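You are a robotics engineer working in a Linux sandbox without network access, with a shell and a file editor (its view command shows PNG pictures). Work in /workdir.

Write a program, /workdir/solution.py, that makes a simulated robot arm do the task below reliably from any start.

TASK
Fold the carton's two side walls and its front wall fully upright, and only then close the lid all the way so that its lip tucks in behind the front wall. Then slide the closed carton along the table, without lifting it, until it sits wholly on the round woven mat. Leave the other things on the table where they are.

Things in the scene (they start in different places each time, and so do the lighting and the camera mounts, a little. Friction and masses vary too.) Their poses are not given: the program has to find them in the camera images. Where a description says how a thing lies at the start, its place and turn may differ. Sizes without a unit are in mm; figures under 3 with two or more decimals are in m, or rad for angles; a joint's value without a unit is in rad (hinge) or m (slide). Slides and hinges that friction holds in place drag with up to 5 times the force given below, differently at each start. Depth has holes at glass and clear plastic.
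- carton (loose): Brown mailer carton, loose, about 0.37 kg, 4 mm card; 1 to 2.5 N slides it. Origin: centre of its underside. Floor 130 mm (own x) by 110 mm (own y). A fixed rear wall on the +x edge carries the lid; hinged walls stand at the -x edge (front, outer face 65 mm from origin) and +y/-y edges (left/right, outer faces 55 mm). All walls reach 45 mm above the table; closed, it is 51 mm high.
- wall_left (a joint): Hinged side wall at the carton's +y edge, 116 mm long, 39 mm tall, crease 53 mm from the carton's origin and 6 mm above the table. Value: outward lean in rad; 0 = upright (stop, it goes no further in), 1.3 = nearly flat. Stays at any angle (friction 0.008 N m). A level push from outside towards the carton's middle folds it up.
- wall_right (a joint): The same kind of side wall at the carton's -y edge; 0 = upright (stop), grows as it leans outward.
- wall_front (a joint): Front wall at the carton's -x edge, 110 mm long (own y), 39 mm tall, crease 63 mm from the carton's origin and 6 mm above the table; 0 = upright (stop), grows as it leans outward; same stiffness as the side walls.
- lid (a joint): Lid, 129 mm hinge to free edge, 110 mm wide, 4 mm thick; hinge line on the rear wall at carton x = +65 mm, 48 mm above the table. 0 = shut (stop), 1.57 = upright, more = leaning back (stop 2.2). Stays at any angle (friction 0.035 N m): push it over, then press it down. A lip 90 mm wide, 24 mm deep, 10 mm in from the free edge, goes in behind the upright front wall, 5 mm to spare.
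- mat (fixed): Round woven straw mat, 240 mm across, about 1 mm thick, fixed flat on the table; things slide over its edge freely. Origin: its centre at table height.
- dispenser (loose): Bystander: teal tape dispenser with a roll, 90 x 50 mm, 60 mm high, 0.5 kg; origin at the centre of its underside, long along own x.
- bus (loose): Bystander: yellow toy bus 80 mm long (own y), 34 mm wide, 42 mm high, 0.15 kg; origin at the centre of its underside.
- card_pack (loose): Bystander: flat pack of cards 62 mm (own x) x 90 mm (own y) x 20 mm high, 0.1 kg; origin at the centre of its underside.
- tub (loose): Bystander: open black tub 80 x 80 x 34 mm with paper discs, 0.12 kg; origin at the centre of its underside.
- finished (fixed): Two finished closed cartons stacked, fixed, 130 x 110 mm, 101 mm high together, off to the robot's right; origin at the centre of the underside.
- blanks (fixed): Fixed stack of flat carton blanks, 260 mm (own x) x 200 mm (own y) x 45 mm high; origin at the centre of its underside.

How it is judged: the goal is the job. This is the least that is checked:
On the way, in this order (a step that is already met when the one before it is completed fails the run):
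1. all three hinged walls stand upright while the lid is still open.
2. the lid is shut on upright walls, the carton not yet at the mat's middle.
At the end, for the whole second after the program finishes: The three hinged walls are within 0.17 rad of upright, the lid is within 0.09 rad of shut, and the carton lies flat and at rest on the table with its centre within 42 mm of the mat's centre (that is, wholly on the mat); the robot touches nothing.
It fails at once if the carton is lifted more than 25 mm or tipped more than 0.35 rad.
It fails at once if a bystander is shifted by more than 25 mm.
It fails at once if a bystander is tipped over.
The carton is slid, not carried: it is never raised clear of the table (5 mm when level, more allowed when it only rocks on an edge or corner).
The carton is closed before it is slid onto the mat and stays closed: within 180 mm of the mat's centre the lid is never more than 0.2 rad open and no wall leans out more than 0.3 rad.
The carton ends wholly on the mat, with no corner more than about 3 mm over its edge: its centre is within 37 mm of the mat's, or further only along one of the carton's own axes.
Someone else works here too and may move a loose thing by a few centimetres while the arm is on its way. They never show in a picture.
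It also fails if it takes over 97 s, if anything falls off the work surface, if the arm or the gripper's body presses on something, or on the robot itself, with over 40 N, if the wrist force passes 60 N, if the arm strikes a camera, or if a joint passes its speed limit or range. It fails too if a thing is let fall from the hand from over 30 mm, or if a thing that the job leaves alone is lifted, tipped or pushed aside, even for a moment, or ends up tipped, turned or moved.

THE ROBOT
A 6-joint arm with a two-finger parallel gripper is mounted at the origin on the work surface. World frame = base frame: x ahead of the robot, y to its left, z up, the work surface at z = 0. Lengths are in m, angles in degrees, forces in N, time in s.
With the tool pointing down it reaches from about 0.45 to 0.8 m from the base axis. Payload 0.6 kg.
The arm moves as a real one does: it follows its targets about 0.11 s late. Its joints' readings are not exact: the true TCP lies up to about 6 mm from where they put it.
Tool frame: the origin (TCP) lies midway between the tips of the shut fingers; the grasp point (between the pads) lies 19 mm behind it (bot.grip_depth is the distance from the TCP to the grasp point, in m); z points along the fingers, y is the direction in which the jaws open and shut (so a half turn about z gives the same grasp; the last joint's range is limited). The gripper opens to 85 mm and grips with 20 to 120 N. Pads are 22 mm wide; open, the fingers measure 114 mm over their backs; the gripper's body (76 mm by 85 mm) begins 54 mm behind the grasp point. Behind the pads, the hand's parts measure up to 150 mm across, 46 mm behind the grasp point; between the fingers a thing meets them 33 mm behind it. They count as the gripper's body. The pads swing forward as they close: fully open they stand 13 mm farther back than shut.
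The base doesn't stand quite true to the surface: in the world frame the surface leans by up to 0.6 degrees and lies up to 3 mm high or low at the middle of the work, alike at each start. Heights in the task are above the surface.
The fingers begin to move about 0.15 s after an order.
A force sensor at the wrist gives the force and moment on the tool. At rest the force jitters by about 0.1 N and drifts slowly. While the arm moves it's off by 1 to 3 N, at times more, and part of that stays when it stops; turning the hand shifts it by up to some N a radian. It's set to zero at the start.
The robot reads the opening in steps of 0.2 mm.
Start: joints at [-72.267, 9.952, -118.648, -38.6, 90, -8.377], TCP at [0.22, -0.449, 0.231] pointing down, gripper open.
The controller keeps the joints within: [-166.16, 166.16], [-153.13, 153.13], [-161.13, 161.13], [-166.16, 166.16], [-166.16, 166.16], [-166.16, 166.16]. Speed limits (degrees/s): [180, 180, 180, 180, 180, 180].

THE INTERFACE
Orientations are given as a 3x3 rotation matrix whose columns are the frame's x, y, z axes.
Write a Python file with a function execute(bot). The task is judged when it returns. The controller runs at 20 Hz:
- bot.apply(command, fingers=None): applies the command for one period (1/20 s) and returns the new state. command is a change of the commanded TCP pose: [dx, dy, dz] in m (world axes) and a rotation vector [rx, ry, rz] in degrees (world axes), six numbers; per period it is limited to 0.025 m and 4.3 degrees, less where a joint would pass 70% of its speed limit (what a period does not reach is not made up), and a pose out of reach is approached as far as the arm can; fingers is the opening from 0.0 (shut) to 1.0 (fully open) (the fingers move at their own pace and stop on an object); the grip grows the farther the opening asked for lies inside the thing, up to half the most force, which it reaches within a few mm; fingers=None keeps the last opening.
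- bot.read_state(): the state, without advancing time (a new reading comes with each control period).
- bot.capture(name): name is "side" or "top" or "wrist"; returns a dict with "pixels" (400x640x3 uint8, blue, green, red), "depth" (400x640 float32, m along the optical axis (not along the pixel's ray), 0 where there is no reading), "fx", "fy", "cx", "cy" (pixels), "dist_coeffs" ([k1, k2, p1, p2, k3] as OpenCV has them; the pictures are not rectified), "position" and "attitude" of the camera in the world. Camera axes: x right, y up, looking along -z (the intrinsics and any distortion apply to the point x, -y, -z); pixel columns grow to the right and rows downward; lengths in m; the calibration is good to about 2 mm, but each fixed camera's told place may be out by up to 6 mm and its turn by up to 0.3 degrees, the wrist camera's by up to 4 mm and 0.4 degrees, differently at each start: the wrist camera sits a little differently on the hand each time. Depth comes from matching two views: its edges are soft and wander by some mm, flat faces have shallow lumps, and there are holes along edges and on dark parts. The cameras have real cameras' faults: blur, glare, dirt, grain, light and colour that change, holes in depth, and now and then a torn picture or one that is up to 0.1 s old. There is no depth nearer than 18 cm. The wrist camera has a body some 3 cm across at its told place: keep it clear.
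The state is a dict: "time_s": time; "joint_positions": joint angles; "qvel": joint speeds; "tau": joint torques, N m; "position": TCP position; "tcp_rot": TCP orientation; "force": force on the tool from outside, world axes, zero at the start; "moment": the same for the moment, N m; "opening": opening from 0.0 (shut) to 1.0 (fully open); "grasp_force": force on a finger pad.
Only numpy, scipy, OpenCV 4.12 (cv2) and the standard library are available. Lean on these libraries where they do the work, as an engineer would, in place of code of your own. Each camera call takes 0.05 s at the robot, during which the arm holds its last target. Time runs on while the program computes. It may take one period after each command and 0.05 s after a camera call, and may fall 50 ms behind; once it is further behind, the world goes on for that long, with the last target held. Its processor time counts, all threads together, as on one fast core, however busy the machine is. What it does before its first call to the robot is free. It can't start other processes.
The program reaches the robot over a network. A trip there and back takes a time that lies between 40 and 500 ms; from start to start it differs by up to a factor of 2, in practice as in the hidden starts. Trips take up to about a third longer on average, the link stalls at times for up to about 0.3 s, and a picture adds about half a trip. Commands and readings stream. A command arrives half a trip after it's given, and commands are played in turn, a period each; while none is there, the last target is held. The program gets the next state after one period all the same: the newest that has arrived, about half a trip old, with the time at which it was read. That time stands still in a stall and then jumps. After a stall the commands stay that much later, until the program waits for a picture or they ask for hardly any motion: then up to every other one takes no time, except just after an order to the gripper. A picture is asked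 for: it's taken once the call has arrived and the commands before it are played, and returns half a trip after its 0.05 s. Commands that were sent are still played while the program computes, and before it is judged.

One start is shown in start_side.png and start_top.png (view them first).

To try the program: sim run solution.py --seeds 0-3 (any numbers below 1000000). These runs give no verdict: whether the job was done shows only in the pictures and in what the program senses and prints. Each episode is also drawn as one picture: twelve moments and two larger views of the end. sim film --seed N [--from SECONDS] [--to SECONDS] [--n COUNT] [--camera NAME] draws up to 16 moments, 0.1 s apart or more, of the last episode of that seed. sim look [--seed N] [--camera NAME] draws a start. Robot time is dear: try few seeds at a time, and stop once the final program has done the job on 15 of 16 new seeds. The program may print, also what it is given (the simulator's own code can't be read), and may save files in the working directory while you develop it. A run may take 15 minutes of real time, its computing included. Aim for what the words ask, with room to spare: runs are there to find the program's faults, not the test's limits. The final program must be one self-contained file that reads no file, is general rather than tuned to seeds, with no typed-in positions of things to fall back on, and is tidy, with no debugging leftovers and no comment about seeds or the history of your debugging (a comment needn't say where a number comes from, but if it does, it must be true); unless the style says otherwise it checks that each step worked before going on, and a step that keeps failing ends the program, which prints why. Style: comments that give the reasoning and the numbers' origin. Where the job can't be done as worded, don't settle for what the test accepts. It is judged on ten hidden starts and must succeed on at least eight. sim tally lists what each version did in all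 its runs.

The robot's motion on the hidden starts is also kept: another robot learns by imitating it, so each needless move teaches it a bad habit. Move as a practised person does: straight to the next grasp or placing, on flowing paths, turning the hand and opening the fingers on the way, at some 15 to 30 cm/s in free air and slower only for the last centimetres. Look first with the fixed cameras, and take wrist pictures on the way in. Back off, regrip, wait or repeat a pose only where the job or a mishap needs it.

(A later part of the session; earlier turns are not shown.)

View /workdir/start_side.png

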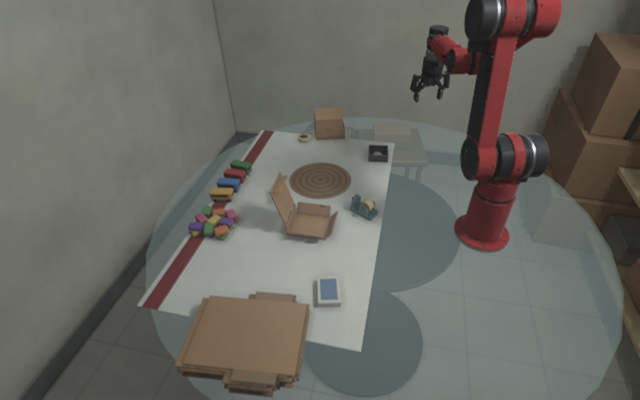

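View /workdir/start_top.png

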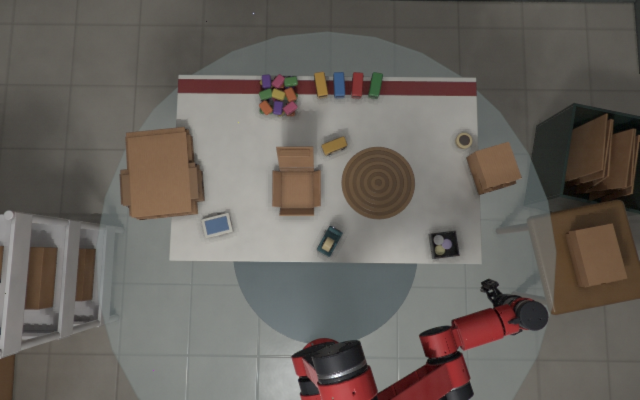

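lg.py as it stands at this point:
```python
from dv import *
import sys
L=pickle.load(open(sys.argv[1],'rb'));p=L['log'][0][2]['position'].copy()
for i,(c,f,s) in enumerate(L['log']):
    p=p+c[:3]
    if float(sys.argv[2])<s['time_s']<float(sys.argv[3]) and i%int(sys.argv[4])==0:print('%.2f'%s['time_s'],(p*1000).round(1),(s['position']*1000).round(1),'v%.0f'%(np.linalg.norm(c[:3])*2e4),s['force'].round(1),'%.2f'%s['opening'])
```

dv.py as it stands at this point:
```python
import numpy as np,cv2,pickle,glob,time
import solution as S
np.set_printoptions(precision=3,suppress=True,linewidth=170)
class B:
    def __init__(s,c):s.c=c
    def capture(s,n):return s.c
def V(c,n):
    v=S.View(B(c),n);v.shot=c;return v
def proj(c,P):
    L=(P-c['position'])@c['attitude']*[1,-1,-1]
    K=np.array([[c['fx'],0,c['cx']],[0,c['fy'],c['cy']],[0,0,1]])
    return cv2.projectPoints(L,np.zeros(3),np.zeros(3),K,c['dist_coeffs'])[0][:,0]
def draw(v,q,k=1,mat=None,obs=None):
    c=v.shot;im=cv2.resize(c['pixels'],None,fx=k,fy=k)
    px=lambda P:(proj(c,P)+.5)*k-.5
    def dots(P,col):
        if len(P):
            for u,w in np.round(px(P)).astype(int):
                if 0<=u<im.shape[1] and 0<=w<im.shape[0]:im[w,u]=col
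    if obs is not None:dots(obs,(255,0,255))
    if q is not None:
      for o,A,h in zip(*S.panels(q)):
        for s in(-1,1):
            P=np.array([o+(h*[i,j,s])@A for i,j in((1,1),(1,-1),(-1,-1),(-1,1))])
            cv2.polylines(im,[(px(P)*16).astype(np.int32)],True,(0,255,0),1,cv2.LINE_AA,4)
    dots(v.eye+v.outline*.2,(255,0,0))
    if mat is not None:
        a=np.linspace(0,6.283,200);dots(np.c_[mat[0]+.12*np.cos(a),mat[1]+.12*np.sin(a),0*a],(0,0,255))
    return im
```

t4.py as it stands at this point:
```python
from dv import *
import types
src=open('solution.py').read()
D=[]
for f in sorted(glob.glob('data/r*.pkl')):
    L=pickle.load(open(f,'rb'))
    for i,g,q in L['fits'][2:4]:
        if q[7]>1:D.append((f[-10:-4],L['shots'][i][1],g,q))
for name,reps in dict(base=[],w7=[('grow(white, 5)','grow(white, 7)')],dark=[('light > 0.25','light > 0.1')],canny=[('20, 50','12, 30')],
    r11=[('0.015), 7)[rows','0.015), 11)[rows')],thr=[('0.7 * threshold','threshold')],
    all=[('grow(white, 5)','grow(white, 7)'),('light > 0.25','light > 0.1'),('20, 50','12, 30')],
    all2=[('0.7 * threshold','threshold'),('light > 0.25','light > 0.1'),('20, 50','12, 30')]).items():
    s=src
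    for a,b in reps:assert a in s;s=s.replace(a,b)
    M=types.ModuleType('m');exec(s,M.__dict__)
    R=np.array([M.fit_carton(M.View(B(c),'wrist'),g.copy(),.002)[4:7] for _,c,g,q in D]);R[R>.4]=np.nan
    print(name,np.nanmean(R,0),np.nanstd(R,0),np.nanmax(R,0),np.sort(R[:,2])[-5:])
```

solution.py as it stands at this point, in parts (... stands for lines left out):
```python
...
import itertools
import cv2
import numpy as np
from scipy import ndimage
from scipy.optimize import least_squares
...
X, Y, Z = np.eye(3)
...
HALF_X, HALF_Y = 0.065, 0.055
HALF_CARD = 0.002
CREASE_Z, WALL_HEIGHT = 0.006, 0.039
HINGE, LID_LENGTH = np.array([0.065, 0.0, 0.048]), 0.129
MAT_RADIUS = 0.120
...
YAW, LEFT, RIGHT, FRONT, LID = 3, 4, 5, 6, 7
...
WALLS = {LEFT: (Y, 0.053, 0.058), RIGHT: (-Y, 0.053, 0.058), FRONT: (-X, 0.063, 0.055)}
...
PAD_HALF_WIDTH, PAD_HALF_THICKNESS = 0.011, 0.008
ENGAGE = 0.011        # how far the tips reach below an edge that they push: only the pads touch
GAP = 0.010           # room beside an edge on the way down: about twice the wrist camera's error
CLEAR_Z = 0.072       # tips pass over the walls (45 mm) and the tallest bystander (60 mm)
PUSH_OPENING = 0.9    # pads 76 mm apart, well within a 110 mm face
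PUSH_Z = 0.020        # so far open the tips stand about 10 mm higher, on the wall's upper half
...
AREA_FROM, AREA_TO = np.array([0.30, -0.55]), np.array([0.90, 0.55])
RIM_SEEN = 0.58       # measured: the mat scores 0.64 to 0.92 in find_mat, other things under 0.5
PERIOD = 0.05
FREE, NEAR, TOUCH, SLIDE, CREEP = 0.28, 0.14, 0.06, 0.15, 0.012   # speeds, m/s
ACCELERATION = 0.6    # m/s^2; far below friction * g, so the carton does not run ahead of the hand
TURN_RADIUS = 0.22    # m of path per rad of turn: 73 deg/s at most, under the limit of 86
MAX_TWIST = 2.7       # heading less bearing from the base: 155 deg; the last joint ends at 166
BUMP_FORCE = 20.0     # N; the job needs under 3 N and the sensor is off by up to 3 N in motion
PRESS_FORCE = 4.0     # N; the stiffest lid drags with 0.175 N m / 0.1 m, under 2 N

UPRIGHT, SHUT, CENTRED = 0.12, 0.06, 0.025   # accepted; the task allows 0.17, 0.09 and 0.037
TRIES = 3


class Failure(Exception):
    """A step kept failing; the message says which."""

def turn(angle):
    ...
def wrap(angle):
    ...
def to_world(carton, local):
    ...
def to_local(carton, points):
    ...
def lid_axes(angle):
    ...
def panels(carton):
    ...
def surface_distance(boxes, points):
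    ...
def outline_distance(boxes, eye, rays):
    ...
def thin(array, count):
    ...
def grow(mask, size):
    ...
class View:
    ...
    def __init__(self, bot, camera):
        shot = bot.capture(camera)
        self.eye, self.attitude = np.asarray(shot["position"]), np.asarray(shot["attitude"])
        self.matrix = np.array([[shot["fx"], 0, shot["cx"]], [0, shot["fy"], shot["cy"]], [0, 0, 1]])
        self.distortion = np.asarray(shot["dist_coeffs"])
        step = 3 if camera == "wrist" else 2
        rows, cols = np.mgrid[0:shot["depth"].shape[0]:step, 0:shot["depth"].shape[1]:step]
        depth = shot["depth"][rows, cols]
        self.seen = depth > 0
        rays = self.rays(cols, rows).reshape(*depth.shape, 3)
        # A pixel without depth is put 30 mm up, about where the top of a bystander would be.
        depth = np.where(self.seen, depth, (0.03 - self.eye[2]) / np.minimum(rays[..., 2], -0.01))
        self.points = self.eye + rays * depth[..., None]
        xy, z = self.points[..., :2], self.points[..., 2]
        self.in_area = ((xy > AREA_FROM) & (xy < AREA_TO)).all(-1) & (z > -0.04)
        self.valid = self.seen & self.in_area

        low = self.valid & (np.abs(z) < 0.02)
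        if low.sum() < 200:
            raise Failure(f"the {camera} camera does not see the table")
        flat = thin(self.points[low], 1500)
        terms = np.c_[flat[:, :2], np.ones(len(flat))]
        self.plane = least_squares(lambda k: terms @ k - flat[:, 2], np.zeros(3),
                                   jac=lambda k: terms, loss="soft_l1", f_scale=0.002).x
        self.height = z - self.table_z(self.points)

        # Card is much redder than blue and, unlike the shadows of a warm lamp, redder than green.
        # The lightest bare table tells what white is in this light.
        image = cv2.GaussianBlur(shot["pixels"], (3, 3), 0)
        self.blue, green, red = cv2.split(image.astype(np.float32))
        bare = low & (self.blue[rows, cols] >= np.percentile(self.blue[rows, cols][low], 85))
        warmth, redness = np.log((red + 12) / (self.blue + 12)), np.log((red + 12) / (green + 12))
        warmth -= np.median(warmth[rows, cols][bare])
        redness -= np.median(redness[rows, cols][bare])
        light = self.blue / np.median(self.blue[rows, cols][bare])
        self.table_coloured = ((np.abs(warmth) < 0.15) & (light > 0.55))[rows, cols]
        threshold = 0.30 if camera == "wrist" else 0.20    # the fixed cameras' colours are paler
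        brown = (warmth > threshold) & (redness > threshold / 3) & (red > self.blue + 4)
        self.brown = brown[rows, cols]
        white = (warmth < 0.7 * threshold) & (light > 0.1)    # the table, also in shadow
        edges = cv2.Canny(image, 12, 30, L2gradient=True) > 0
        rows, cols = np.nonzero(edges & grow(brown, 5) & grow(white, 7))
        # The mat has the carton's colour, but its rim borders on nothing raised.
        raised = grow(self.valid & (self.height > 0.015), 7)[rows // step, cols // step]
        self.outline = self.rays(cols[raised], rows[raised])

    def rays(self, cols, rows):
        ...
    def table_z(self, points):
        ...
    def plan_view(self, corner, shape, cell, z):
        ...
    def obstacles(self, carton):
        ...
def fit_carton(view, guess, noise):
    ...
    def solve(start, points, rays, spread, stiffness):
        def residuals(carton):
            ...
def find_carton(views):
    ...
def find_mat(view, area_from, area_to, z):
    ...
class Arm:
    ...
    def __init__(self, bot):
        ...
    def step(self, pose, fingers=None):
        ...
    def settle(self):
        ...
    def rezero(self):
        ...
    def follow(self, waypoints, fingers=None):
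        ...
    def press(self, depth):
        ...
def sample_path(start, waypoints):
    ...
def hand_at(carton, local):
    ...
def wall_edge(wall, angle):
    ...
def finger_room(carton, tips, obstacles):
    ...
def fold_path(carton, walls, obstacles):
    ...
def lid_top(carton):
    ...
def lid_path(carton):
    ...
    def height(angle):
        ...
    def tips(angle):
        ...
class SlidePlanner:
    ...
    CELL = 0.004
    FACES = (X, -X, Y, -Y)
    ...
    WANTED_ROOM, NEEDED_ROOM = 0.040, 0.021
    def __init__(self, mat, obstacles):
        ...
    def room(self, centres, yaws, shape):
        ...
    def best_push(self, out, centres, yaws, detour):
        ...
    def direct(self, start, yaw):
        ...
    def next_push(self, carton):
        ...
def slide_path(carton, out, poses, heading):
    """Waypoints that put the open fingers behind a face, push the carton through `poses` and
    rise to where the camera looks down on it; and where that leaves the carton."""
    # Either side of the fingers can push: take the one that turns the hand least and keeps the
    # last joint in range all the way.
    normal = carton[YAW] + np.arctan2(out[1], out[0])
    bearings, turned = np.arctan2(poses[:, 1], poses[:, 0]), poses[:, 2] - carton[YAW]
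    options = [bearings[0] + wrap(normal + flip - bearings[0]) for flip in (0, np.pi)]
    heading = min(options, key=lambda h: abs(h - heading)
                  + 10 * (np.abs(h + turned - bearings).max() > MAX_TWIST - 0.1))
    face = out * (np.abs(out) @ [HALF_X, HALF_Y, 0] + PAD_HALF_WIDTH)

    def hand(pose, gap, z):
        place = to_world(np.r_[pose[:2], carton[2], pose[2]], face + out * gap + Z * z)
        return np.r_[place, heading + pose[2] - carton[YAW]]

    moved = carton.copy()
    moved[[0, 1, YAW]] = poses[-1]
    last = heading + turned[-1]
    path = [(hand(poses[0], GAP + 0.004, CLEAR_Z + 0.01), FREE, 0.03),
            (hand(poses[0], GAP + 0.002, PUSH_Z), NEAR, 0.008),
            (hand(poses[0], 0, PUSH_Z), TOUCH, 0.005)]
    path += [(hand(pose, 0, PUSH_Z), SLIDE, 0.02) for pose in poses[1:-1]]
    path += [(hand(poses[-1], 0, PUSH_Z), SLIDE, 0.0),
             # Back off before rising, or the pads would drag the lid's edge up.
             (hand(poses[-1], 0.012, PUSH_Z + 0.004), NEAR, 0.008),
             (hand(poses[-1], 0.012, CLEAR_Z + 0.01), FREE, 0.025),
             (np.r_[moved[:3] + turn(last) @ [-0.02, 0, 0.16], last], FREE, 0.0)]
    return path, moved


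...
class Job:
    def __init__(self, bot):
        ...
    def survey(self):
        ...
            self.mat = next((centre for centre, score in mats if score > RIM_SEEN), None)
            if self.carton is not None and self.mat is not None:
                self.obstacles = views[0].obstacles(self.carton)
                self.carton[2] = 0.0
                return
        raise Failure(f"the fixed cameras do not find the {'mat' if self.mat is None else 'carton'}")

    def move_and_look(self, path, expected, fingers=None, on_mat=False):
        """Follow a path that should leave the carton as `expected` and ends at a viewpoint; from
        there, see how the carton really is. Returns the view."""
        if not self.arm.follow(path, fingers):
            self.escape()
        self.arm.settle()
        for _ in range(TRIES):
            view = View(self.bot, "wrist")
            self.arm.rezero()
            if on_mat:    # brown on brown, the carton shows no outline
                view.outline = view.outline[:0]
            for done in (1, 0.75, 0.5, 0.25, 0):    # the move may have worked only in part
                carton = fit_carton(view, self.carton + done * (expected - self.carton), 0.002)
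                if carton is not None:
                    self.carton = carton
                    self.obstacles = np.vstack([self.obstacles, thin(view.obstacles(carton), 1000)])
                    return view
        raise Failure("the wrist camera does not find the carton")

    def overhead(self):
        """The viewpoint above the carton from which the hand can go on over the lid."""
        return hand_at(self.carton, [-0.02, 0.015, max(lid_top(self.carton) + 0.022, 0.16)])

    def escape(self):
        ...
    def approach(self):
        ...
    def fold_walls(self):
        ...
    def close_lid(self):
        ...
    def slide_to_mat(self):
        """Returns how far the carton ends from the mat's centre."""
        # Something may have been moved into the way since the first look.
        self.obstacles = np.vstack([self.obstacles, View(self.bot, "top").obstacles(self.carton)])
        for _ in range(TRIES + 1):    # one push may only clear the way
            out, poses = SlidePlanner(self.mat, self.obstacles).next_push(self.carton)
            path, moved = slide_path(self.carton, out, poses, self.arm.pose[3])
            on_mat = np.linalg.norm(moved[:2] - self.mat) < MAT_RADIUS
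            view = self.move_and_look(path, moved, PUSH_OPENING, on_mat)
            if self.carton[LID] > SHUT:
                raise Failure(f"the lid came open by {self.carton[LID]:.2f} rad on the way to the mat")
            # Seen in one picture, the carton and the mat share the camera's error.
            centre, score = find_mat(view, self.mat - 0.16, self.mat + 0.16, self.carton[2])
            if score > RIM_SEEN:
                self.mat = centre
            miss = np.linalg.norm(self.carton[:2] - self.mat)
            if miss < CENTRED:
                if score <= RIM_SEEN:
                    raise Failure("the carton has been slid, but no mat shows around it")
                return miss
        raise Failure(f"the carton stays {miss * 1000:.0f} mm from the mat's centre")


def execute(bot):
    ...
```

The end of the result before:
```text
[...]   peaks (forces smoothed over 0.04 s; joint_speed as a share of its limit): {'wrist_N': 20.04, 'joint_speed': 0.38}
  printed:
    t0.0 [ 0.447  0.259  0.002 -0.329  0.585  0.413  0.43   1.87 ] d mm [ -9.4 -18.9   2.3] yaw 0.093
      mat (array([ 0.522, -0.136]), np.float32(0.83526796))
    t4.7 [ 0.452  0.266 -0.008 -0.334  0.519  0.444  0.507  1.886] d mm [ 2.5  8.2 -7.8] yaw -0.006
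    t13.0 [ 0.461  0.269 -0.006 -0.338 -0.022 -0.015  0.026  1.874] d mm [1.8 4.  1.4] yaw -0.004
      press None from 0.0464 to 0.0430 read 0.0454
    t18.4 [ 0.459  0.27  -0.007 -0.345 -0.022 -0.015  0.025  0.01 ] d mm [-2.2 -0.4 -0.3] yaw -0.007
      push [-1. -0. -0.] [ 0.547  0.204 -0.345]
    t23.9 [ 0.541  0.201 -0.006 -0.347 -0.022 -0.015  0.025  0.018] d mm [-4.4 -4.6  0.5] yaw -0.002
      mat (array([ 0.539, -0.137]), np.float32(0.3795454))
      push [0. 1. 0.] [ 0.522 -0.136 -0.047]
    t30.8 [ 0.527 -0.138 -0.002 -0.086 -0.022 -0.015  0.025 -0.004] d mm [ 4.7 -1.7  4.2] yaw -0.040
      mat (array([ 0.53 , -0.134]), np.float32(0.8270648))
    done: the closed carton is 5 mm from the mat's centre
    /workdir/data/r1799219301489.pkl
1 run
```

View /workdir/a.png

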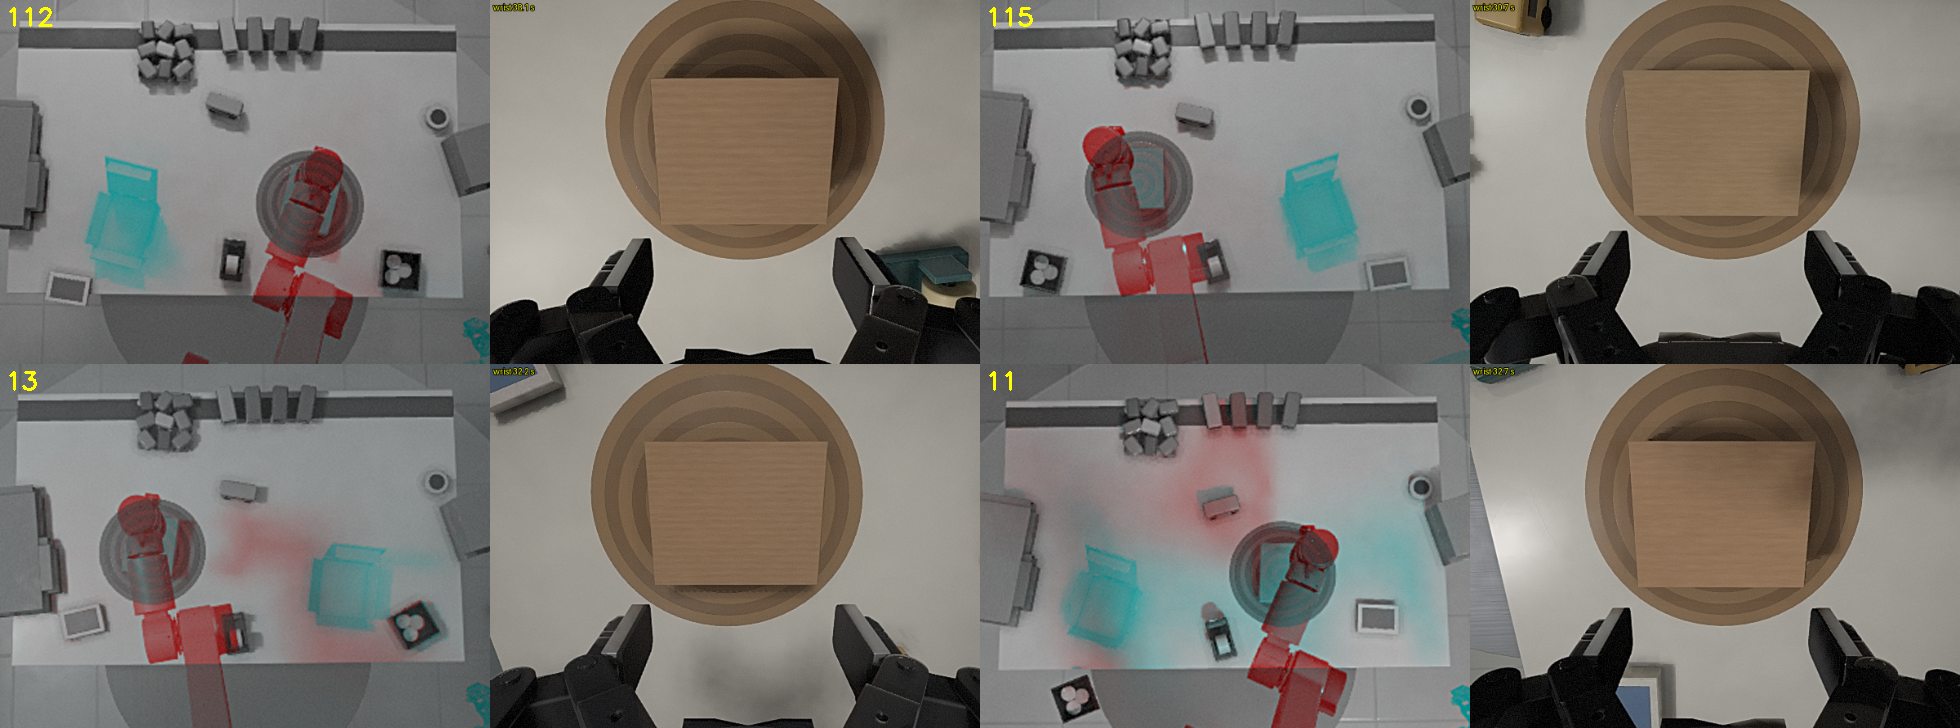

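```bash
cd /workdir; python3 lg.py data/r1799219274963.pkl 19.4 21.8 1; python3 - <<'E'
from dv import *
for f in sorted(glob.glob('data/r*.pkl'))[-4:]:
    L=pickle.load(open(f,'rb'));F=np.array([s['force'] for _,_,s in L['log']]);i=np.linalg.norm(F,axis=1).argmax();print(L['log'][i][2]['time_s'],F[i])
L=pickle.load(open('data/r1799219226309.pkl','rb'));r=[]
for k in(2,3):
    i,g,q=L['fits'][k];v=V(L['shots'][i][1],'wrist')
    r.append(np.vstack([cv2.resize(v.shot['pixels'],None,fx=4,fy=4,interpolation=cv2.INTER_CUBIC)[280:560,600:1600],draw(v,None,4)[280:560,600:1600],draw(v,q,4)[280:560,600:1600]]))
cv2.imwrite('a.png',np.hstack(r))
E
python3 lg.py data/r1799219301489.pkl 16 18 1
```

View /workdir/a.png

```text
19.43 [ 378.6 -248.9   74.4] [ 393.  -250.3   92. ] v72 [ 0.   0.2 -0.3] 0.90
19.50 [ 378.  -249.    70.4] [ 389.4 -250.6   90.2] v80 [ 0.4 -0.4 -0.2] 0.90
19.56 [ 377.6 -249.    66.2] [ 387.2 -250.7   89. ] v85 [ 0.1 -0.  -0. ] 0.90
19.60 [ 377.4 -249.    61.6] [ 385.9 -250.9   88.1] v91 [ 0.4 -0.1 -0. ] 0.90
19.66 [ 377.4 -249.1   56.4] [ 384.5 -251.1   86.7] v106 [ 0.5 -0.5  0.4] 0.90
19.70 [ 377.5 -249.1   50.2] [ 383.7 -251.3   85.3] v124 [ 0.3 -0.4  0.2] 0.90
19.74 [ 377.7 -249.1   43.3] [ 382.9 -251.4   83.4] v136 [-0.2  0.   0.6] 0.90
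19.80 [ 377.9 -249.1   36.5] [ 381.9 -251.5   79.9] v137 [ 0.2 -0.6  0.5] 0.90
19.85 [ 378.2 -249.2   30.4] [ 381.2 -251.6   76.2] v122 [0.2 0.  0.5] 0.90
19.90 [ 378.7 -249.2   25.6] [ 380.7 -251.7   72.2] v96 [ 0.4 -0.3 -0. ] 0.90
19.94 [ 380.  -249.4   22.4] [ 380.5 -251.7   68.5] v69 [0.5 0.4 0.3] 0.90
20.00 [ 382.1 -249.7   20.6] [ 380.5 -251.9   62.9] v56 [0.8 0.1 0.4] 0.90
20.05 [ 385. -250.   20.] [ 380.6 -252.1   57.4] v60 [0.3 0.4 0.8] 0.90
20.10 [ 388.8 -250.2   19.9] [ 380.3 -251.8   50.8] v75 [-0.2 -0.6  0.3] 0.90
20.15 [ 393.7 -249.9   19.9] [ 380.1 -251.6   43.7] v99 [-1.3 -0.4  0.5] 0.90
20.21 [ 400.  -249.    19.9] [ 380.  -251.6   36.1] v127 [ 0.  -0.2  0.1] 0.90
20.23 [ 407.1 -247.8   19.9] [ 380.1 -251.6   34.2] v145 [-0.5 -0.2  0. ] 0.90
20.30 [ 414.5 -246.5   19.9] [ 380.8 -251.6   27. ] v150 [-0.3  0.2 -0.8] 0.90
20.34 [ 421.9 -245.2   19.9] [ 382.  -251.7   24.5] v150 [ 0.   0.1 -0.5] 0.90
20.39 [ 429.3 -243.9   19.9] [ 384.2 -251.9   22.8] v150 [-0.3 -0.4 -0.8] 0.90
20.46 [ 436.7 -242.6   19.9] [ 388.9 -252.4   22.3] v150 [ 0.2 -0.5 -0.1] 0.90
20.51 [ 444.1 -241.3   19.9] [ 393.4 -252.1   22.1] v150 [ 0.5 -0.6  0. ] 0.90
20.53 [ 451.2 -240.    19.9] [ 395.3 -252.    21.9] v146 [-3.5 -0.6  1.5] 0.90
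20.58 [ 457.6 -238.9   19.9] [ 401.1 -251.3   21.8] v129 [-2.1 -1.1  0.5] 0.90
20.65 [ 462.6 -238.    19.9] [ 410.6 -249.6   21.8] v102 [-1.1 -0.5 -0.1] 0.90
20.69 [ 466.2 -237.4   19.9] [ 416.6 -248.5   21.8] v72 [-2.  -0.5  0.3] 0.90
20.76 [ 468.  -237.    19.9] [ 426.4 -246.7   21.7] v37 [-2.1 -1.4  0.3] 0.90
20.81 [ 467.7 -236.7   20.3] [ 433.7 -245.3   21.7] v11 [-1.6 -0.2 -0.2] 0.90
20.85 [ 465.4 -236.4   21.1] [ 439.8 -244.1   21.7] v49 [-1.4 -0.1  0.4] 0.90
20.90 [ 462.3 -236.    22.6] [ 447.  -242.8   21.7] v70 [-1.3  0.   0.2] 0.90
20.95 [ 459.6 -235.7   24.8] [ 453.7 -241.5   21.6] v70 [-0.4 -0.4  0.1] 0.90
20.99 [ 458.  -235.5   28.2] [ 458.5 -240.5   21.6] v75 [-0.3 -0.1 -0.3] 0.90
21.03 [ 457.4 -235.4   33. ] [ 462.5 -239.7   21.6] v97 [-0.3 -0.6 -0.4] 0.90
21.10 [ 457.3 -235.4   39.4] [ 466.6 -238.7   21.6] v127 [ 0.2 -0.5 -0.3] 0.90
21.16 [ 457.3 -235.4   47. ] [ 467.4 -238.2   21.7] v154 [ 0.4 -0.5 -0.1] 0.90
21.18 [ 457.3 -235.4   55.2] [ 467.2 -237.9   21.7] v163 [ 1.3 -0.2 -0.3] 0.90
21.26 [ 457.6 -235.4   62.5] [ 463.8 -236.6   22.6] v147 [ 1.3  0.2 -0.9] 0.90
21.29 [ 458.4 -235.5   69. ] [ 461.8 -236.2   23.6] v131 [ 0.9  0.5 -0.8] 0.90
21.36 [ 459.9 -235.7   75.4] [ 459.  -236.    27.4] v132 [-0.1 -0.  -1.1] 0.90
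21.41 [ 462.  -236.    81.7] [ 458.  -236.1   31.9] v132 [-0.4 -0.3 -0.4] 0.90
21.45 [ 464.6 -236.3   87.4] [ 457.6 -236.1   36.6] v126 [ 0.2  0.1 -1.1] 0.90
21.48 [ 467.8 -236.7   92.8] [ 457.4 -236.1   41. ] v127 [ 0.4 -0.1 -0.7] 0.90
21.51 [ 471.6 -237.2   98.2] [ 457.4 -236.2   44.7] v132 [ 0.2 -0.5 -1.1] 0.90
21.51 [ 476.1 -237.8  103.7] [ 457.4 -236.2   44.7] v142 [ 0.2 -0.5 -1.1] 0.90
21.51 [ 481.5 -238.4  109.9] [ 457.4 -236.2   44.7] v164 [ 0.2 -0.5 -1.1] 0.90
21.51 [ 487.8 -239.2  117.2] [ 457.4 -236.2   44.7] v194 [ 0.2 -0.5 -1.1] 0.90
21.51 [ 494.8 -240.1  125.3] [ 457.4 -236.2   44.7] v216 [ 0.2 -0.5 -1.1] 0.90
22.45 [-8.208 -3.185 15.122]
15.0083 [-6.927  3.519 14.109]
16.1333 [-8.703  6.263 16.898]
17.45 [-9.6   -4.752 17.566]
16.01 [443.9 276.5  76.1] [467.7 268.5 119.5] v140 [ 0.6 -0.3  1.9] -0.00
16.06 [442.3 277.   69.3] [463.5 270.1 114.3] v139 [ 0.4 -0.1  1.9] -0.00
16.11 [441.2 277.4  62.8] [459.5 271.5 108.8] v133 [0.1 0.2 1.7] -0.00
16.16 [440.5 277.7  57.2] [456.  272.9 102.9] v114 [ 0.1 -0.2  2.1] -0.00
16.20 [440.3 277.8  52.8] [453.3 273.9  97.8] v87 [-0.6 -0.   2.3] -0.00
16.26 [440.2 277.8  49.5] [450.  275.1  90.4] v66 [ 0.1 -0.7  1.4] -0.00
16.31 [440.1 277.8  47.1] [447.7 276.   83.9] v47 [-0.3 -0.3  2.3] 0.00
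16.34 [440.1 277.8  45.9] [446.3 276.5  79.4] v25 [-0.1 -0.3  1.9] 0.00
16.41 [440.1 277.8  45.5] [444.2 277.2  70.5] v8 [-0.8  0.9  1.5] 0.00
16.45 [440.1 277.8  45.4] [443.1 277.5  65.2] v1 [-0.9  0.9  1. ] 0.00
16.51 [440.1 277.8  45.4] [442.2 277.7  58.9] v0 [-1.2 -0.1  1.3] 0.00
16.55 [440.1 277.8  45.4] [441.8 277.7  55.4] v0 [-0.6 -0.   1.1] 0.00
16.60 [440.1 277.8  45.4] [441.6 277.7  52.1] v0 [-0.7  0.6  1.2] 0.00
16.66 [440.1 277.8  45.4] [441.4 277.6  49.5] v0 [-0.6  0.9  1.2] 0.00
16.71 [440.1 277.8  45.4] [441.3 277.6  48.4] v0 [-0.6  0.9  1.7] 0.00
16.76 [440.1 277.8  44.9] [441.3 277.6  47.9] v10 [-0.7  0.8  1.3] 0.00
16.80 [440.1 277.8  44.4] [441.3 277.6  47.8] v9 [-0.3  0.6  1.4] 0.00
16.85 [440.1 277.8  44.3] [441.3 277.5  47.7] v2 [-0.2  0.7  1.7] 0.00
16.91 [440.1 277.8  44.3] [441.3 277.4  47.6] v2 [0.  0.8 1.7] 0.00
16.96 [440.1 277.8  44.1] [441.2 277.4  47.3] v2 [0.2 0.9 1.5] 0.00
17.00 [440.1 277.8  43.8] [441.1 277.2  46.8] v7 [0.3 1.  1.3] -0.00
17.05 [440.1 277.8  43.3] [440.9 277.   46.2] v10 [0.3 0.6 1.4] -0.00
17.11 [440.1 277.8  42.7] [440.8 276.9  45.9] v11 [0.4 0.6 1.3] -0.00
17.14 [440.1 277.8  42.4] [440.8 276.9  45.7] v7 [0.4 0.4 1.6] -0.00
17.21 [440.1 277.8  42.3] [440.9 277.   45.5] v2 [-0.9 -0.3  3.9] -0.00
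17.26 [440.1 277.8  42. ] [440.9 277.   45.4] v4 [-3.3 -1.3  7.9] 0.00
17.31 [440.1 277.8  42.3] [441.  277.   45.3] v4 [-6.  -2.8 12. ] 0.00
17.35 [440.1 277.8  43.2] [441.  277.1  45.2] v19 [-7.7 -3.5 14.7] 0.00
17.41 [440.1 277.8  45.4] [441.1 277.1  45.1] v45 [-9.  -4.1 17. ] 0.00
17.45 [440.1 277.8  49.2] [441.1 277.1  45.1] v74 [-9.6 -4.8 17.6] 0.00
17.51 [440.1 277.8  54.4] [441.1 277.1  45.1] v105 [-9.6 -4.4 17.3] 0.00
17.56 [440.4 277.9  60.8] [441.6 276.9  45.5] v128 [ 0.5 -1.5  7.9] 0.03
17.60 [441.4 278.2  67.7] [441.6 276.5  45.8] v139 [2.9 0.3 2.3] 0.10
17.65 [443.1 278.6  74.7] [439.2 275.9  46.2] v145 [-0.3  0.  -1.4] 0.18
17.71 [445.7 279.3  82. ] [438.2 275.5  50. ] v155 [-0.8 -0.5 -1.4] 0.29
17.76 [449.1 280.2  89.5] [439.3 275.7  56.3] v166 [ 0.8 -0.4  0.9] 0.38
17.81 [453.  281.2  97.2] [439.8 276.3  62.9] v174 [ 0.2 -0.2  0.6] 0.46
17.86 [456.7 282.2 104.5] [440.8 276.5  69.4] v165 [-1.  -0.7  0.2] 0.55
17.91 [459.9 283.  110.7] [442.9 277.1  76.5] v140 [-0.8 -0.1  0.8] 0.64
17.96 [462.4 283.7 115.6] [445.8 277.9  83.9] v110 [-0.7  0.1  0.3] 0.72
```

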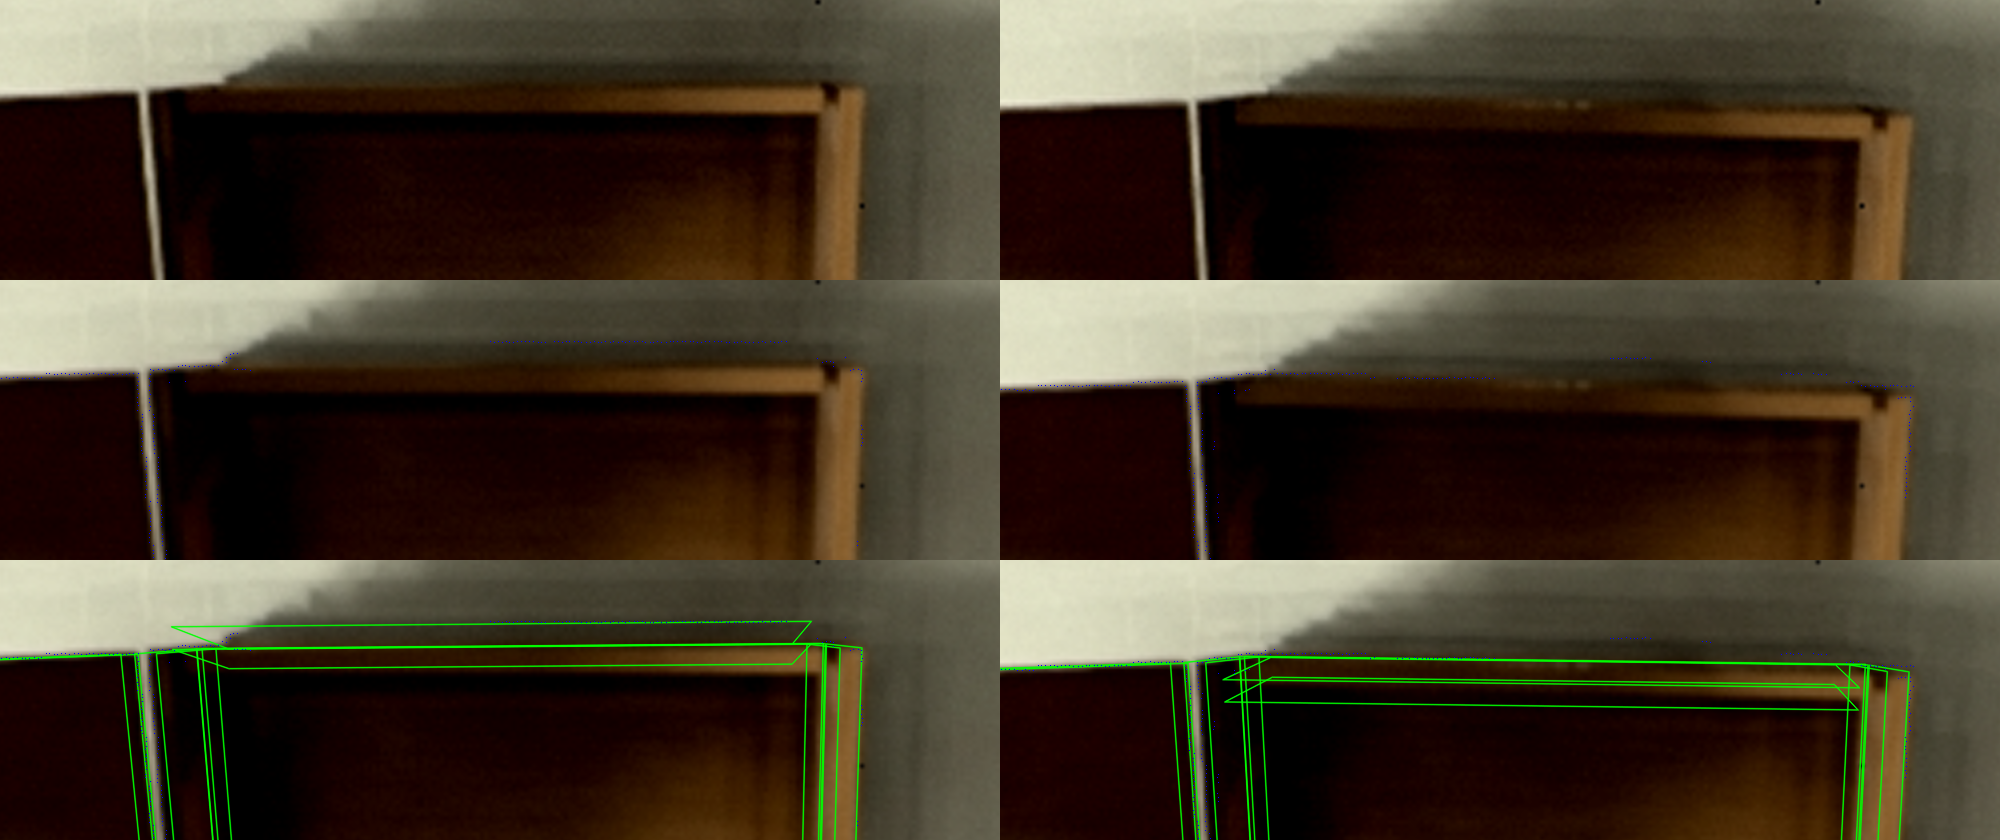

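```bash
cd /workdir; python3 - <<'E'
s=open('solution.py').read()
def rep(a,b):
    global s
    assert s.count(a)==1,a
    s=s.replace(a,b)
def between(a,b,new):
    global s
    i=s.index(a);j=s.index(b,i);s=s[:i]+new+s[j:]
rep('''        rows, cols = np.nonzero(edges &''','''        # Across a shadow's edge the light changes but hardly the colour.
        edges &= cv2.morphologyEx(warmth, cv2.MORPH_GRADIENT, np.ones((5, 5), np.uint8)) > 0.8 * threshold
        rows, cols = np.nonzero(edges &''')
between("    path = [(hand(poses[0], GAP + 0.004","             (hand(poses[-1], 0.012, CLEAR_Z",'''    path = [(hand(poses[0], GAP + 0.004, CLEAR_Z + 0.01), FREE, 0.03),
            (hand(poses[0], GAP + 0.002, PUSH_Z + 0.004), NEAR, 0.008),
            (hand(poses[0], 0, PUSH_Z + 0.004), TOUCH, 0.005)]
    # The pads also touch the lid's edge, and any upward rub opens it. So they take up the carton
    # gently, sink 4 mm as they push, and back off before they rise.
    for pose, z in zip(poses[1:], np.linspace(PUSH_Z + 0.004, PUSH_Z, len(poses))[1:]):
        speed = TOUCH if np.linalg.norm(path[-1][0][:2] - path[2][0][:2]) < 0.006 else SLIDE
        path.append((hand(pose, 0, z), speed, 0.02))
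    path[-1] = (path[-1][0], SLIDE, 0.0)
    path += [(hand(poses[-1], 0.012, PUSH_Z), NEAR, 0.006),
''')
rep("def move_and_look(self, path, expected, fingers=None, on_mat=False):","def move_and_look(self, path, expected, fingers=None):")
rep("            if on_mat:    # brown on brown, the carton shows no outline\n                view.outline = view.outline[:0]\n",
"            if np.linalg.norm(expected[:2] - self.mat) < MAT_RADIUS:\n                view.outline = view.outline[:0]    # brown on brown, the carton shows none\n")
between("            on_mat = np.linalg","            # Seen in one","            view = self.move_and_look(path, moved, fingers=PUSH_OPENING)\n")
rep("                self.mat = centre\n","                self.mat = centre\n            if self.carton[LID] > SHUT:\n                self.close_lid()\n")
rep("0.12, 0.06, 0.025 ","0.12, 0.04, 0.025 ")
rep('''        """The viewpoint above the carton from which the hand can go on over the lid."""
        return hand_at(self.carton, [-0.02, 0.015,''','''        """The viewpoint from which the hand can go on over the lid. The camera, 75 mm beside the
        fingers, is then between the side walls, where their top edges make the outline."""
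        return hand_at(self.carton, [-0.02, 0.035,''')
open('solution.py','w').write(s)
s=open('t4.py').read()
between("for name,reps","    s=src","for name,reps in {k:[('> 0.8 * threshold','> %s * threshold'%k)] for k in (0,.5,.8,1.1,1.4)}.items():\n")
open('t4.py','w').write(s)
E
OMP_NUM_THREADS=1 python3 t4.py; sed -n '/^def slide_path/,/^# ---/p' solution.py
```

```text
0 [-0.013  0.02   0.03 ] [0.017 0.037 0.015] [0.063 0.121 0.068] [0.048 0.05  0.054 0.058 0.068]
0.5 [-0.012  0.018  0.028] [0.017 0.037 0.015] [0.063 0.126 0.065] [0.042 0.047 0.048 0.052 0.065]
0.8 [-0.011  0.015  0.029] [0.016 0.03  0.016] [0.063 0.058 0.076] [0.044 0.05  0.052 0.064 0.076]
1.1 [-0.014  0.016  0.028] [0.016 0.03  0.017] [0.06  0.056 0.057] [0.044 0.046 0.052 0.052 0.057]
1.4 [-0.01   0.013  0.03 ] [0.016 0.031 0.016] [0.061 0.052 0.064] [0.051 0.052 0.056 0.059 0.064]
def slide_path(carton, out, poses, heading):
    """Waypoints that put the open fingers behind a face, push the carton through `poses` and
    rise to where the camera looks down on it; and where that leaves the carton."""
    # Either side of the fingers can push: take the one that turns the hand least and keeps the
    # last joint in range all the way.
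    normal = carton[YAW] + np.arctan2(out[1], out[0])
    bearings, turned = np.arctan2(poses[:, 1], poses[:, 0]), poses[:, 2] - carton[YAW]
    options = [bearings[0] + wrap(normal + flip - bearings[0]) for flip in (0, np.pi)]
    heading = min(options, key=lambda h: abs(h - heading)
                  + 10 * (np.abs(h + turned - bearings).max() > MAX_TWIST - 0.1))
    face = out * (np.abs(out) @ [HALF_X, HALF_Y, 0] + PAD_HALF_WIDTH)

    def hand(pose, gap, z):
        place = to_world(np.r_[pose[:2], carton[2], pose[2]], face + out * gap + Z * z)
        return np.r_[place, heading + pose[2] - carton[YAW]]

    moved = carton.copy()
    moved[[0, 1, YAW]] = poses[-1]
    last = heading + turned[-1]
    path = [(hand(poses[0], GAP + 0.004, CLEAR_Z + 0.01), FREE, 0.03),
            (hand(poses[0], GAP + 0.002, PUSH_Z + 0.004), NEAR, 0.008),
            (hand(poses[0], 0, PUSH_Z + 0.004), TOUCH, 0.005)]
    # The pads also touch the lid's edge, and any upward rub opens it. So they take up the carton
    # gently, sink 4 mm as they push, and back off before they rise.
    for pose, z in zip(poses[1:], np.linspace(PUSH_Z + 0.004, PUSH_Z, len(poses))[1:]):
        speed = TOUCH if np.linalg.norm(path[-1][0][:2] - path[2][0][:2]) < 0.006 else SLIDE
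        path.append((hand(pose, 0, z), speed, 0.02))
    path[-1] = (path[-1][0], SLIDE, 0.0)
    path += [(hand(poses[-1], 0.012, PUSH_Z), NEAR, 0.006),
             (hand(poses[-1], 0.012, CLEAR_Z + 0.01), FREE, 0.025),
             (np.r_[moved[:3] + turn(last) @ [-0.02, 0, 0.16], last], FREE, 0.0)]
    return path, moved


# ---------------------------------------------------------------- the job
```

```bash
cd /workdir; python3 - <<'E'
s=open('solution.py').read()
def rep(a,b):
    global s
    assert s.count(a)==1,a
    s=s.replace(a,b)
def between(a,b,new):
    global s
    i=s.index(a);j=s.index(b,i);s=s[:i]+new+s[j:]
rep("> 0.8 * threshold","> threshold")
between("    path = [(hand(poses[0], GAP + 0.004","             (hand(poses[-1], 0.012, CLEAR_Z",'''    # The fingers also touch the lid's edge, and any upward rub opens it. So they take up the
    # carton gently, sink 4 mm as they push, and back off before they rise.
    heights = np.linspace(PUSH_Z + 0.004, PUSH_Z, len(poses))
    path = [(hand(poses[0], GAP + 0.004, CLEAR_Z + 0.01), FREE, 0.03),
            (hand(poses[0], GAP + 0.002, heights[0]), NEAR, 0.008)]
    path += [(hand(pose, 0, heights[i]), TOUCH if i < 2 else SLIDE, 0.02)
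             for i, pose in enumerate(poses[:-1])]
    path += [(hand(poses[-1], 0, PUSH_Z), SLIDE, 0.0),
             (hand(poses[-1], 0.012, PUSH_Z), NEAR, 0.006),
''')
open('solution.py','w').write(s)
E
cat solution.py hook.py > dbg.py; for s in 13 112; do sim run dbg.py --seeds $s | grep -v drawn; done
```

```text
seed 13: ran (36.78 s, 0.17 s of it while the program computed)
  peaks (forces smoothed over 0.04 s; joint_speed as a share of its limit): {'wrist_N': 19.44, 'joint_speed': 0.42}; upsets: ['carton was moved 32 mm at 1.8 s']
  printed:
    t0.0 [ 0.487 -0.233  0.002 -0.124  0.658  0.371  0.597  1.635] d mm [ 4.5 -2.1  2. ] yaw 0.036
      mat (array([0.579, 0.194]), np.float32(0.86175))
    t3.2 [ 0.461 -0.259 -0.    -0.125  0.634  0.43   0.627  1.671] d mm [-23.2 -28.2  -0. ] yaw -0.001
    t11.5 [ 0.468 -0.261 -0.001 -0.124 -0.016  0.006  0.042  1.637] d mm [ 1.5  0.5 -1.2] yaw 0.001
      press None from 0.0517 to 0.0475 read 0.0499
    t17.2 [ 0.466 -0.261 -0.    -0.127 -0.016  0.006  0.042  0.006] d mm [-2.3 -0.2  0.9] yaw -0.003
      push [-1. -0. -0.] [ 0.544 -0.247 -0.127]
    t22.8 [ 0.543 -0.253 -0.001 -0.127 -0.016  0.006  0.042  0.036] d mm [-0.7 -5.5 -0.8] yaw 0.000
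      mat (array([0.47 , 0.175]), np.float32(0.10435391))
      push [-0. -1. -0.] [ 0.579  0.194 -0.127]
    t30.9 [ 0.573  0.194 -0.005 -0.168 -0.016  0.006  0.042  0.051] d mm [-6.2 -0.7 -3.7] yaw -0.041
      mat (array([0.566, 0.193]), np.float32(0.82954824))
      press None from 0.0481 to 0.0440 read 0.0459
    t34.5 [ 0.572  0.192 -0.004 -0.138 -0.016  0.006  0.042  0.007] d mm [-0.6 -1.8  0.4] yaw 0.030
    done: the closed carton is 6 mm from the mat's centre
    /workdir/data/r1799219416899.pkl
1 run
seed 112: ran (34.36 s, 0.23 s of it while the program computed)
  peaks (forces smoothed over 0.04 s; joint_speed as a share of its limit): {'wrist_N': 19.35, 'joint_speed': 0.41}
  printed:
    t0.0 [ 0.469  0.246  0.005 -0.246  0.526  0.305  0.499  1.989] d mm [-2.6  3.2  5.2] yaw 0.003
      mat (array([ 0.528, -0.16 ]), np.float32(0.89215887))
    t4.7 [ 0.463  0.24  -0.006 -0.233  0.532  0.327  0.647  2.03 ] d mm [-4.4 -6.7 -5.8] yaw 0.013
    t13.1 [ 0.472  0.24  -0.006 -0.226 -0.005  0.016  0.061  1.994] d mm [2.9 0.2 0. ] yaw 0.006
      press None from 0.0471 to 0.0434 read 0.0458
    t19.0 [ 0.469  0.241 -0.006 -0.23  -0.005  0.02   0.059  0.004] d mm [-3.   0.3 -0.3] yaw -0.003
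      push [-1. -0. -0.] [ 0.564  0.186 -0.23 ]
    t24.9 [ 0.564  0.186 -0.005 -0.227 -0.005  0.02   0.063 -0.004] d mm [-0.4  0.2  0.8] yaw 0.003
      mat (array([ 0.554, -0.167]), np.float32(0.22468548))
      push [0. 1. 0.] [ 0.528 -0.16  -0.227]
    t31.9 [ 0.525 -0.155 -0.003 -0.217 -0.004  0.02   0.063  0.006] d mm [-4.5  4.2  2.1] yaw 0.010
      mat (array([ 0.521, -0.158]), np.float32(0.8455256))
    done: the closed carton is 5 mm from the mat's centre
    /workdir/data/r1799219442457.pkl
1 run
```

```bash
cd /workdir; python3 - <<'E'
from dv import *
ims=[]
for f in ('416899','274963','250240','301489','442457','387868'):
    L=pickle.load(open(glob.glob('data/r*%s.pkl'%f)[0],'rb'))
    for i,g,q in L['fits'][1:]:
        if q[7]>1:continue
        c=L['shots'][i][1];v=V(c,'wrist');P=S.to_local(q,v.points[v.valid]);
        def slope(m):
            A=np.c_[P[m,:2],np.ones(m.sum())];return np.linalg.lstsq(A,P[m,2],rcond=None)[0]
        top=(abs(P[:,0])<.055)&(abs(P[:,1])<.045)&(P[:,2]>.035);r=np.hypot(P[:,0],P[:,1]);tab=(abs(P[:,2])<.008)&(r>.09)&(r<.16)
        x=c['attitude'][:,1];print(f,'lid %.3f'%q[7],'head %.1f'%S.wrap(np.arctan2(x[1],x[0])-q[3]),slope(top),slope(tab))
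        if f=='416899':ims.append(cv2.resize(((c['pixels'][40:320,150:490]/255.)**.6*255).astype(np.uint8),None,fx=1.45,fy=1.45))
cv2.imwrite('b.png',np.hstack(ims))
E
python3 lg.py data/r1799219416899.pkl 20 22.2 2; sim film --seed 13 --from 19.8 --to 22 --n 12 --camera wrist
```

```text
416899 lid 0.006 head -1.6 [-0.007 -0.006  0.05 ] [-0.006 -0.007 -0.   ]
416899 lid 0.036 head -0.0 [ 0.002 -0.007  0.051] [ 0.002 -0.007  0.   ]
416899 lid 0.051 head -1.5 [-0.009 -0.01   0.051] [-0.009 -0.012  0.   ]
416899 lid 0.007 head -1.6 [-0.01  -0.012  0.05 ] [-0.01  -0.012  0.   ]
274963 lid 0.002 head -1.6 [-0.007 -0.007  0.05 ] [-0.007 -0.007 -0.001]
274963 lid 0.041 head 0.0 [ 0.002 -0.007  0.051] [ 0.002 -0.007  0.   ]
274963 lid 0.041 head 1.6 [-0.    -0.003  0.051] [-0.001 -0.003  0.001]
250240 lid 0.002 head -1.6 [-0.002 -0.007  0.05 ] [-0.002 -0.007 -0.   ]
250240 lid 0.025 head -3.1 [-0.01  -0.002  0.052] [-0.01  -0.003  0.001]
250240 lid 0.003 head -1.6 [-0.004 -0.011  0.05 ] [-0.005 -0.013 -0.   ]
301489 lid 0.010 head -1.6 [-0.009 -0.008  0.051] [-0.01  -0.009  0.001]
301489 lid 0.018 head 0.0 [-0.004 -0.015  0.051] [-0.004 -0.015  0.001]
301489 lid -0.004 head 1.6 [ 0.004 -0.004  0.05 ] [ 0.004 -0.003 -0.   ]
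442457 lid 0.004 head -1.6 [-0.004 -0.009  0.05 ] [-0.005 -0.01  -0.   ]
442457 lid -0.004 head -0.0 [-0.002 -0.01   0.049] [-0.002 -0.008 -0.001]
442457 lid 0.006 head -1.6 [-0.004 -0.004  0.05 ] [-0.004 -0.006 -0.   ]
387868 lid 0.006 head -1.6 [-0.007 -0.007  0.05 ] [-0.006 -0.007 -0.   ]
387868 lid 0.008 head -1.6 [-0.009 -0.012  0.05 ] [-0.009 -0.012  0.   ]
20.03 [ 377.8 -248.9   44. ] [ 381.9 -251.1   80.1] v134 [0.1 0.4 0. ] 0.90
20.13 [ 378.4 -249.    31.7] [ 380.8 -251.3   73.3] v113 [-0.8 -0.6  0.5] 0.90
20.21 [ 380.9 -249.3   25.1] [ 380.4 -251.4   66.9] v61 [ 0.1 -0.2  0.6] 0.90
20.32 [ 386.3 -249.9   23.5] [ 380.4 -251.6   54.4] v59 [ 0.  -0.6  0.5] 0.90
20.43 [ 392.3 -249.9   23.3] [ 379.9 -251.2   41. ] v60 [ 0.4 -1.1 -0.8] 0.90
20.53 [ 399.3 -248.9   23. ] [ 380.8 -251.2   30. ] v78 [ 0.4 -0.2 -0.9] 0.90
20.62 [ 410.9 -246.9   22.4] [ 383.9 -251.5   26.3] v130 [ 0.  -0.  -0.8] 0.90
20.74 [ 425.4 -244.4   21.7] [ 391.4 -252.1   25.8] v150 [ 0.5 -0.8  0.2] 0.90
20.83 [ 440.2 -241.8   20.9] [ 396.3 -251.6   25.1] v150 [-3.9  0.3  1.9] 0.90
20.93 [ 454.4 -239.3   20.2] [ 405.6 -249.9   24.3] v140 [-2.6  0.2  1.9] 0.90
21.02 [ 464.5 -237.6   19.7] [ 416.4 -247.9   23.6] v88 [-1.9 -0.8  1.5] 0.90
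21.14 [ 468.2 -236.7   19.5] [ 434.5 -244.6   22.6] v19 [-2.  -0.5  1.5] 0.90
21.22 [ 464.1 -236.1   19.6] [ 445.4 -242.5   22. ] v58 [-1.3 -0.1  1.5] 0.90
21.34 [ 458.8 -235.4   21.7] [ 460.7 -239.6   21.2] v54 [-0.8 -0.3  1.4] 0.90
21.43 [ 457.4 -235.2   28.7] [ 466.8 -238.2   20.9] v85 [-0.9 -0.8  1.2] 0.90
21.51 [ 457.3 -235.2   41.7] [ 467.3 -237.4   20.7] v145 [ 1.1 -0.2 -0.3] 0.90
21.51 [ 457.5 -235.2   57.9] [ 467.3 -237.4   20.7] v160 [ 1.1 -0.2 -0.3] 0.90
21.51 [ 459.1 -235.4   71.2] [ 467.3 -237.4   20.7] v130 [ 1.1 -0.2 -0.3] 0.90
21.84 [ 463.2 -236.    83.7] [ 459.3 -236.9   35.3] v130 [ 1.1 -0.5  1.4] 0.90
21.93 [ 469.5 -236.8   94.7] [ 457.8 -236.2   36.6] v129 [ 0.6 -0.4 -1. ] 0.90
22.04 [ 478.5 -237.9  105.9] [ 456.6 -235.3   47.6] v152 [ 0.8  0.1 -0.7] 0.90
22.13 [ 491.  -239.5  120.4] [ 457.7 -236.2   62.1] v207 [ 0.6 -0.6  0.1] 0.90
picture: /workdir/pics/part_21_13.png
```

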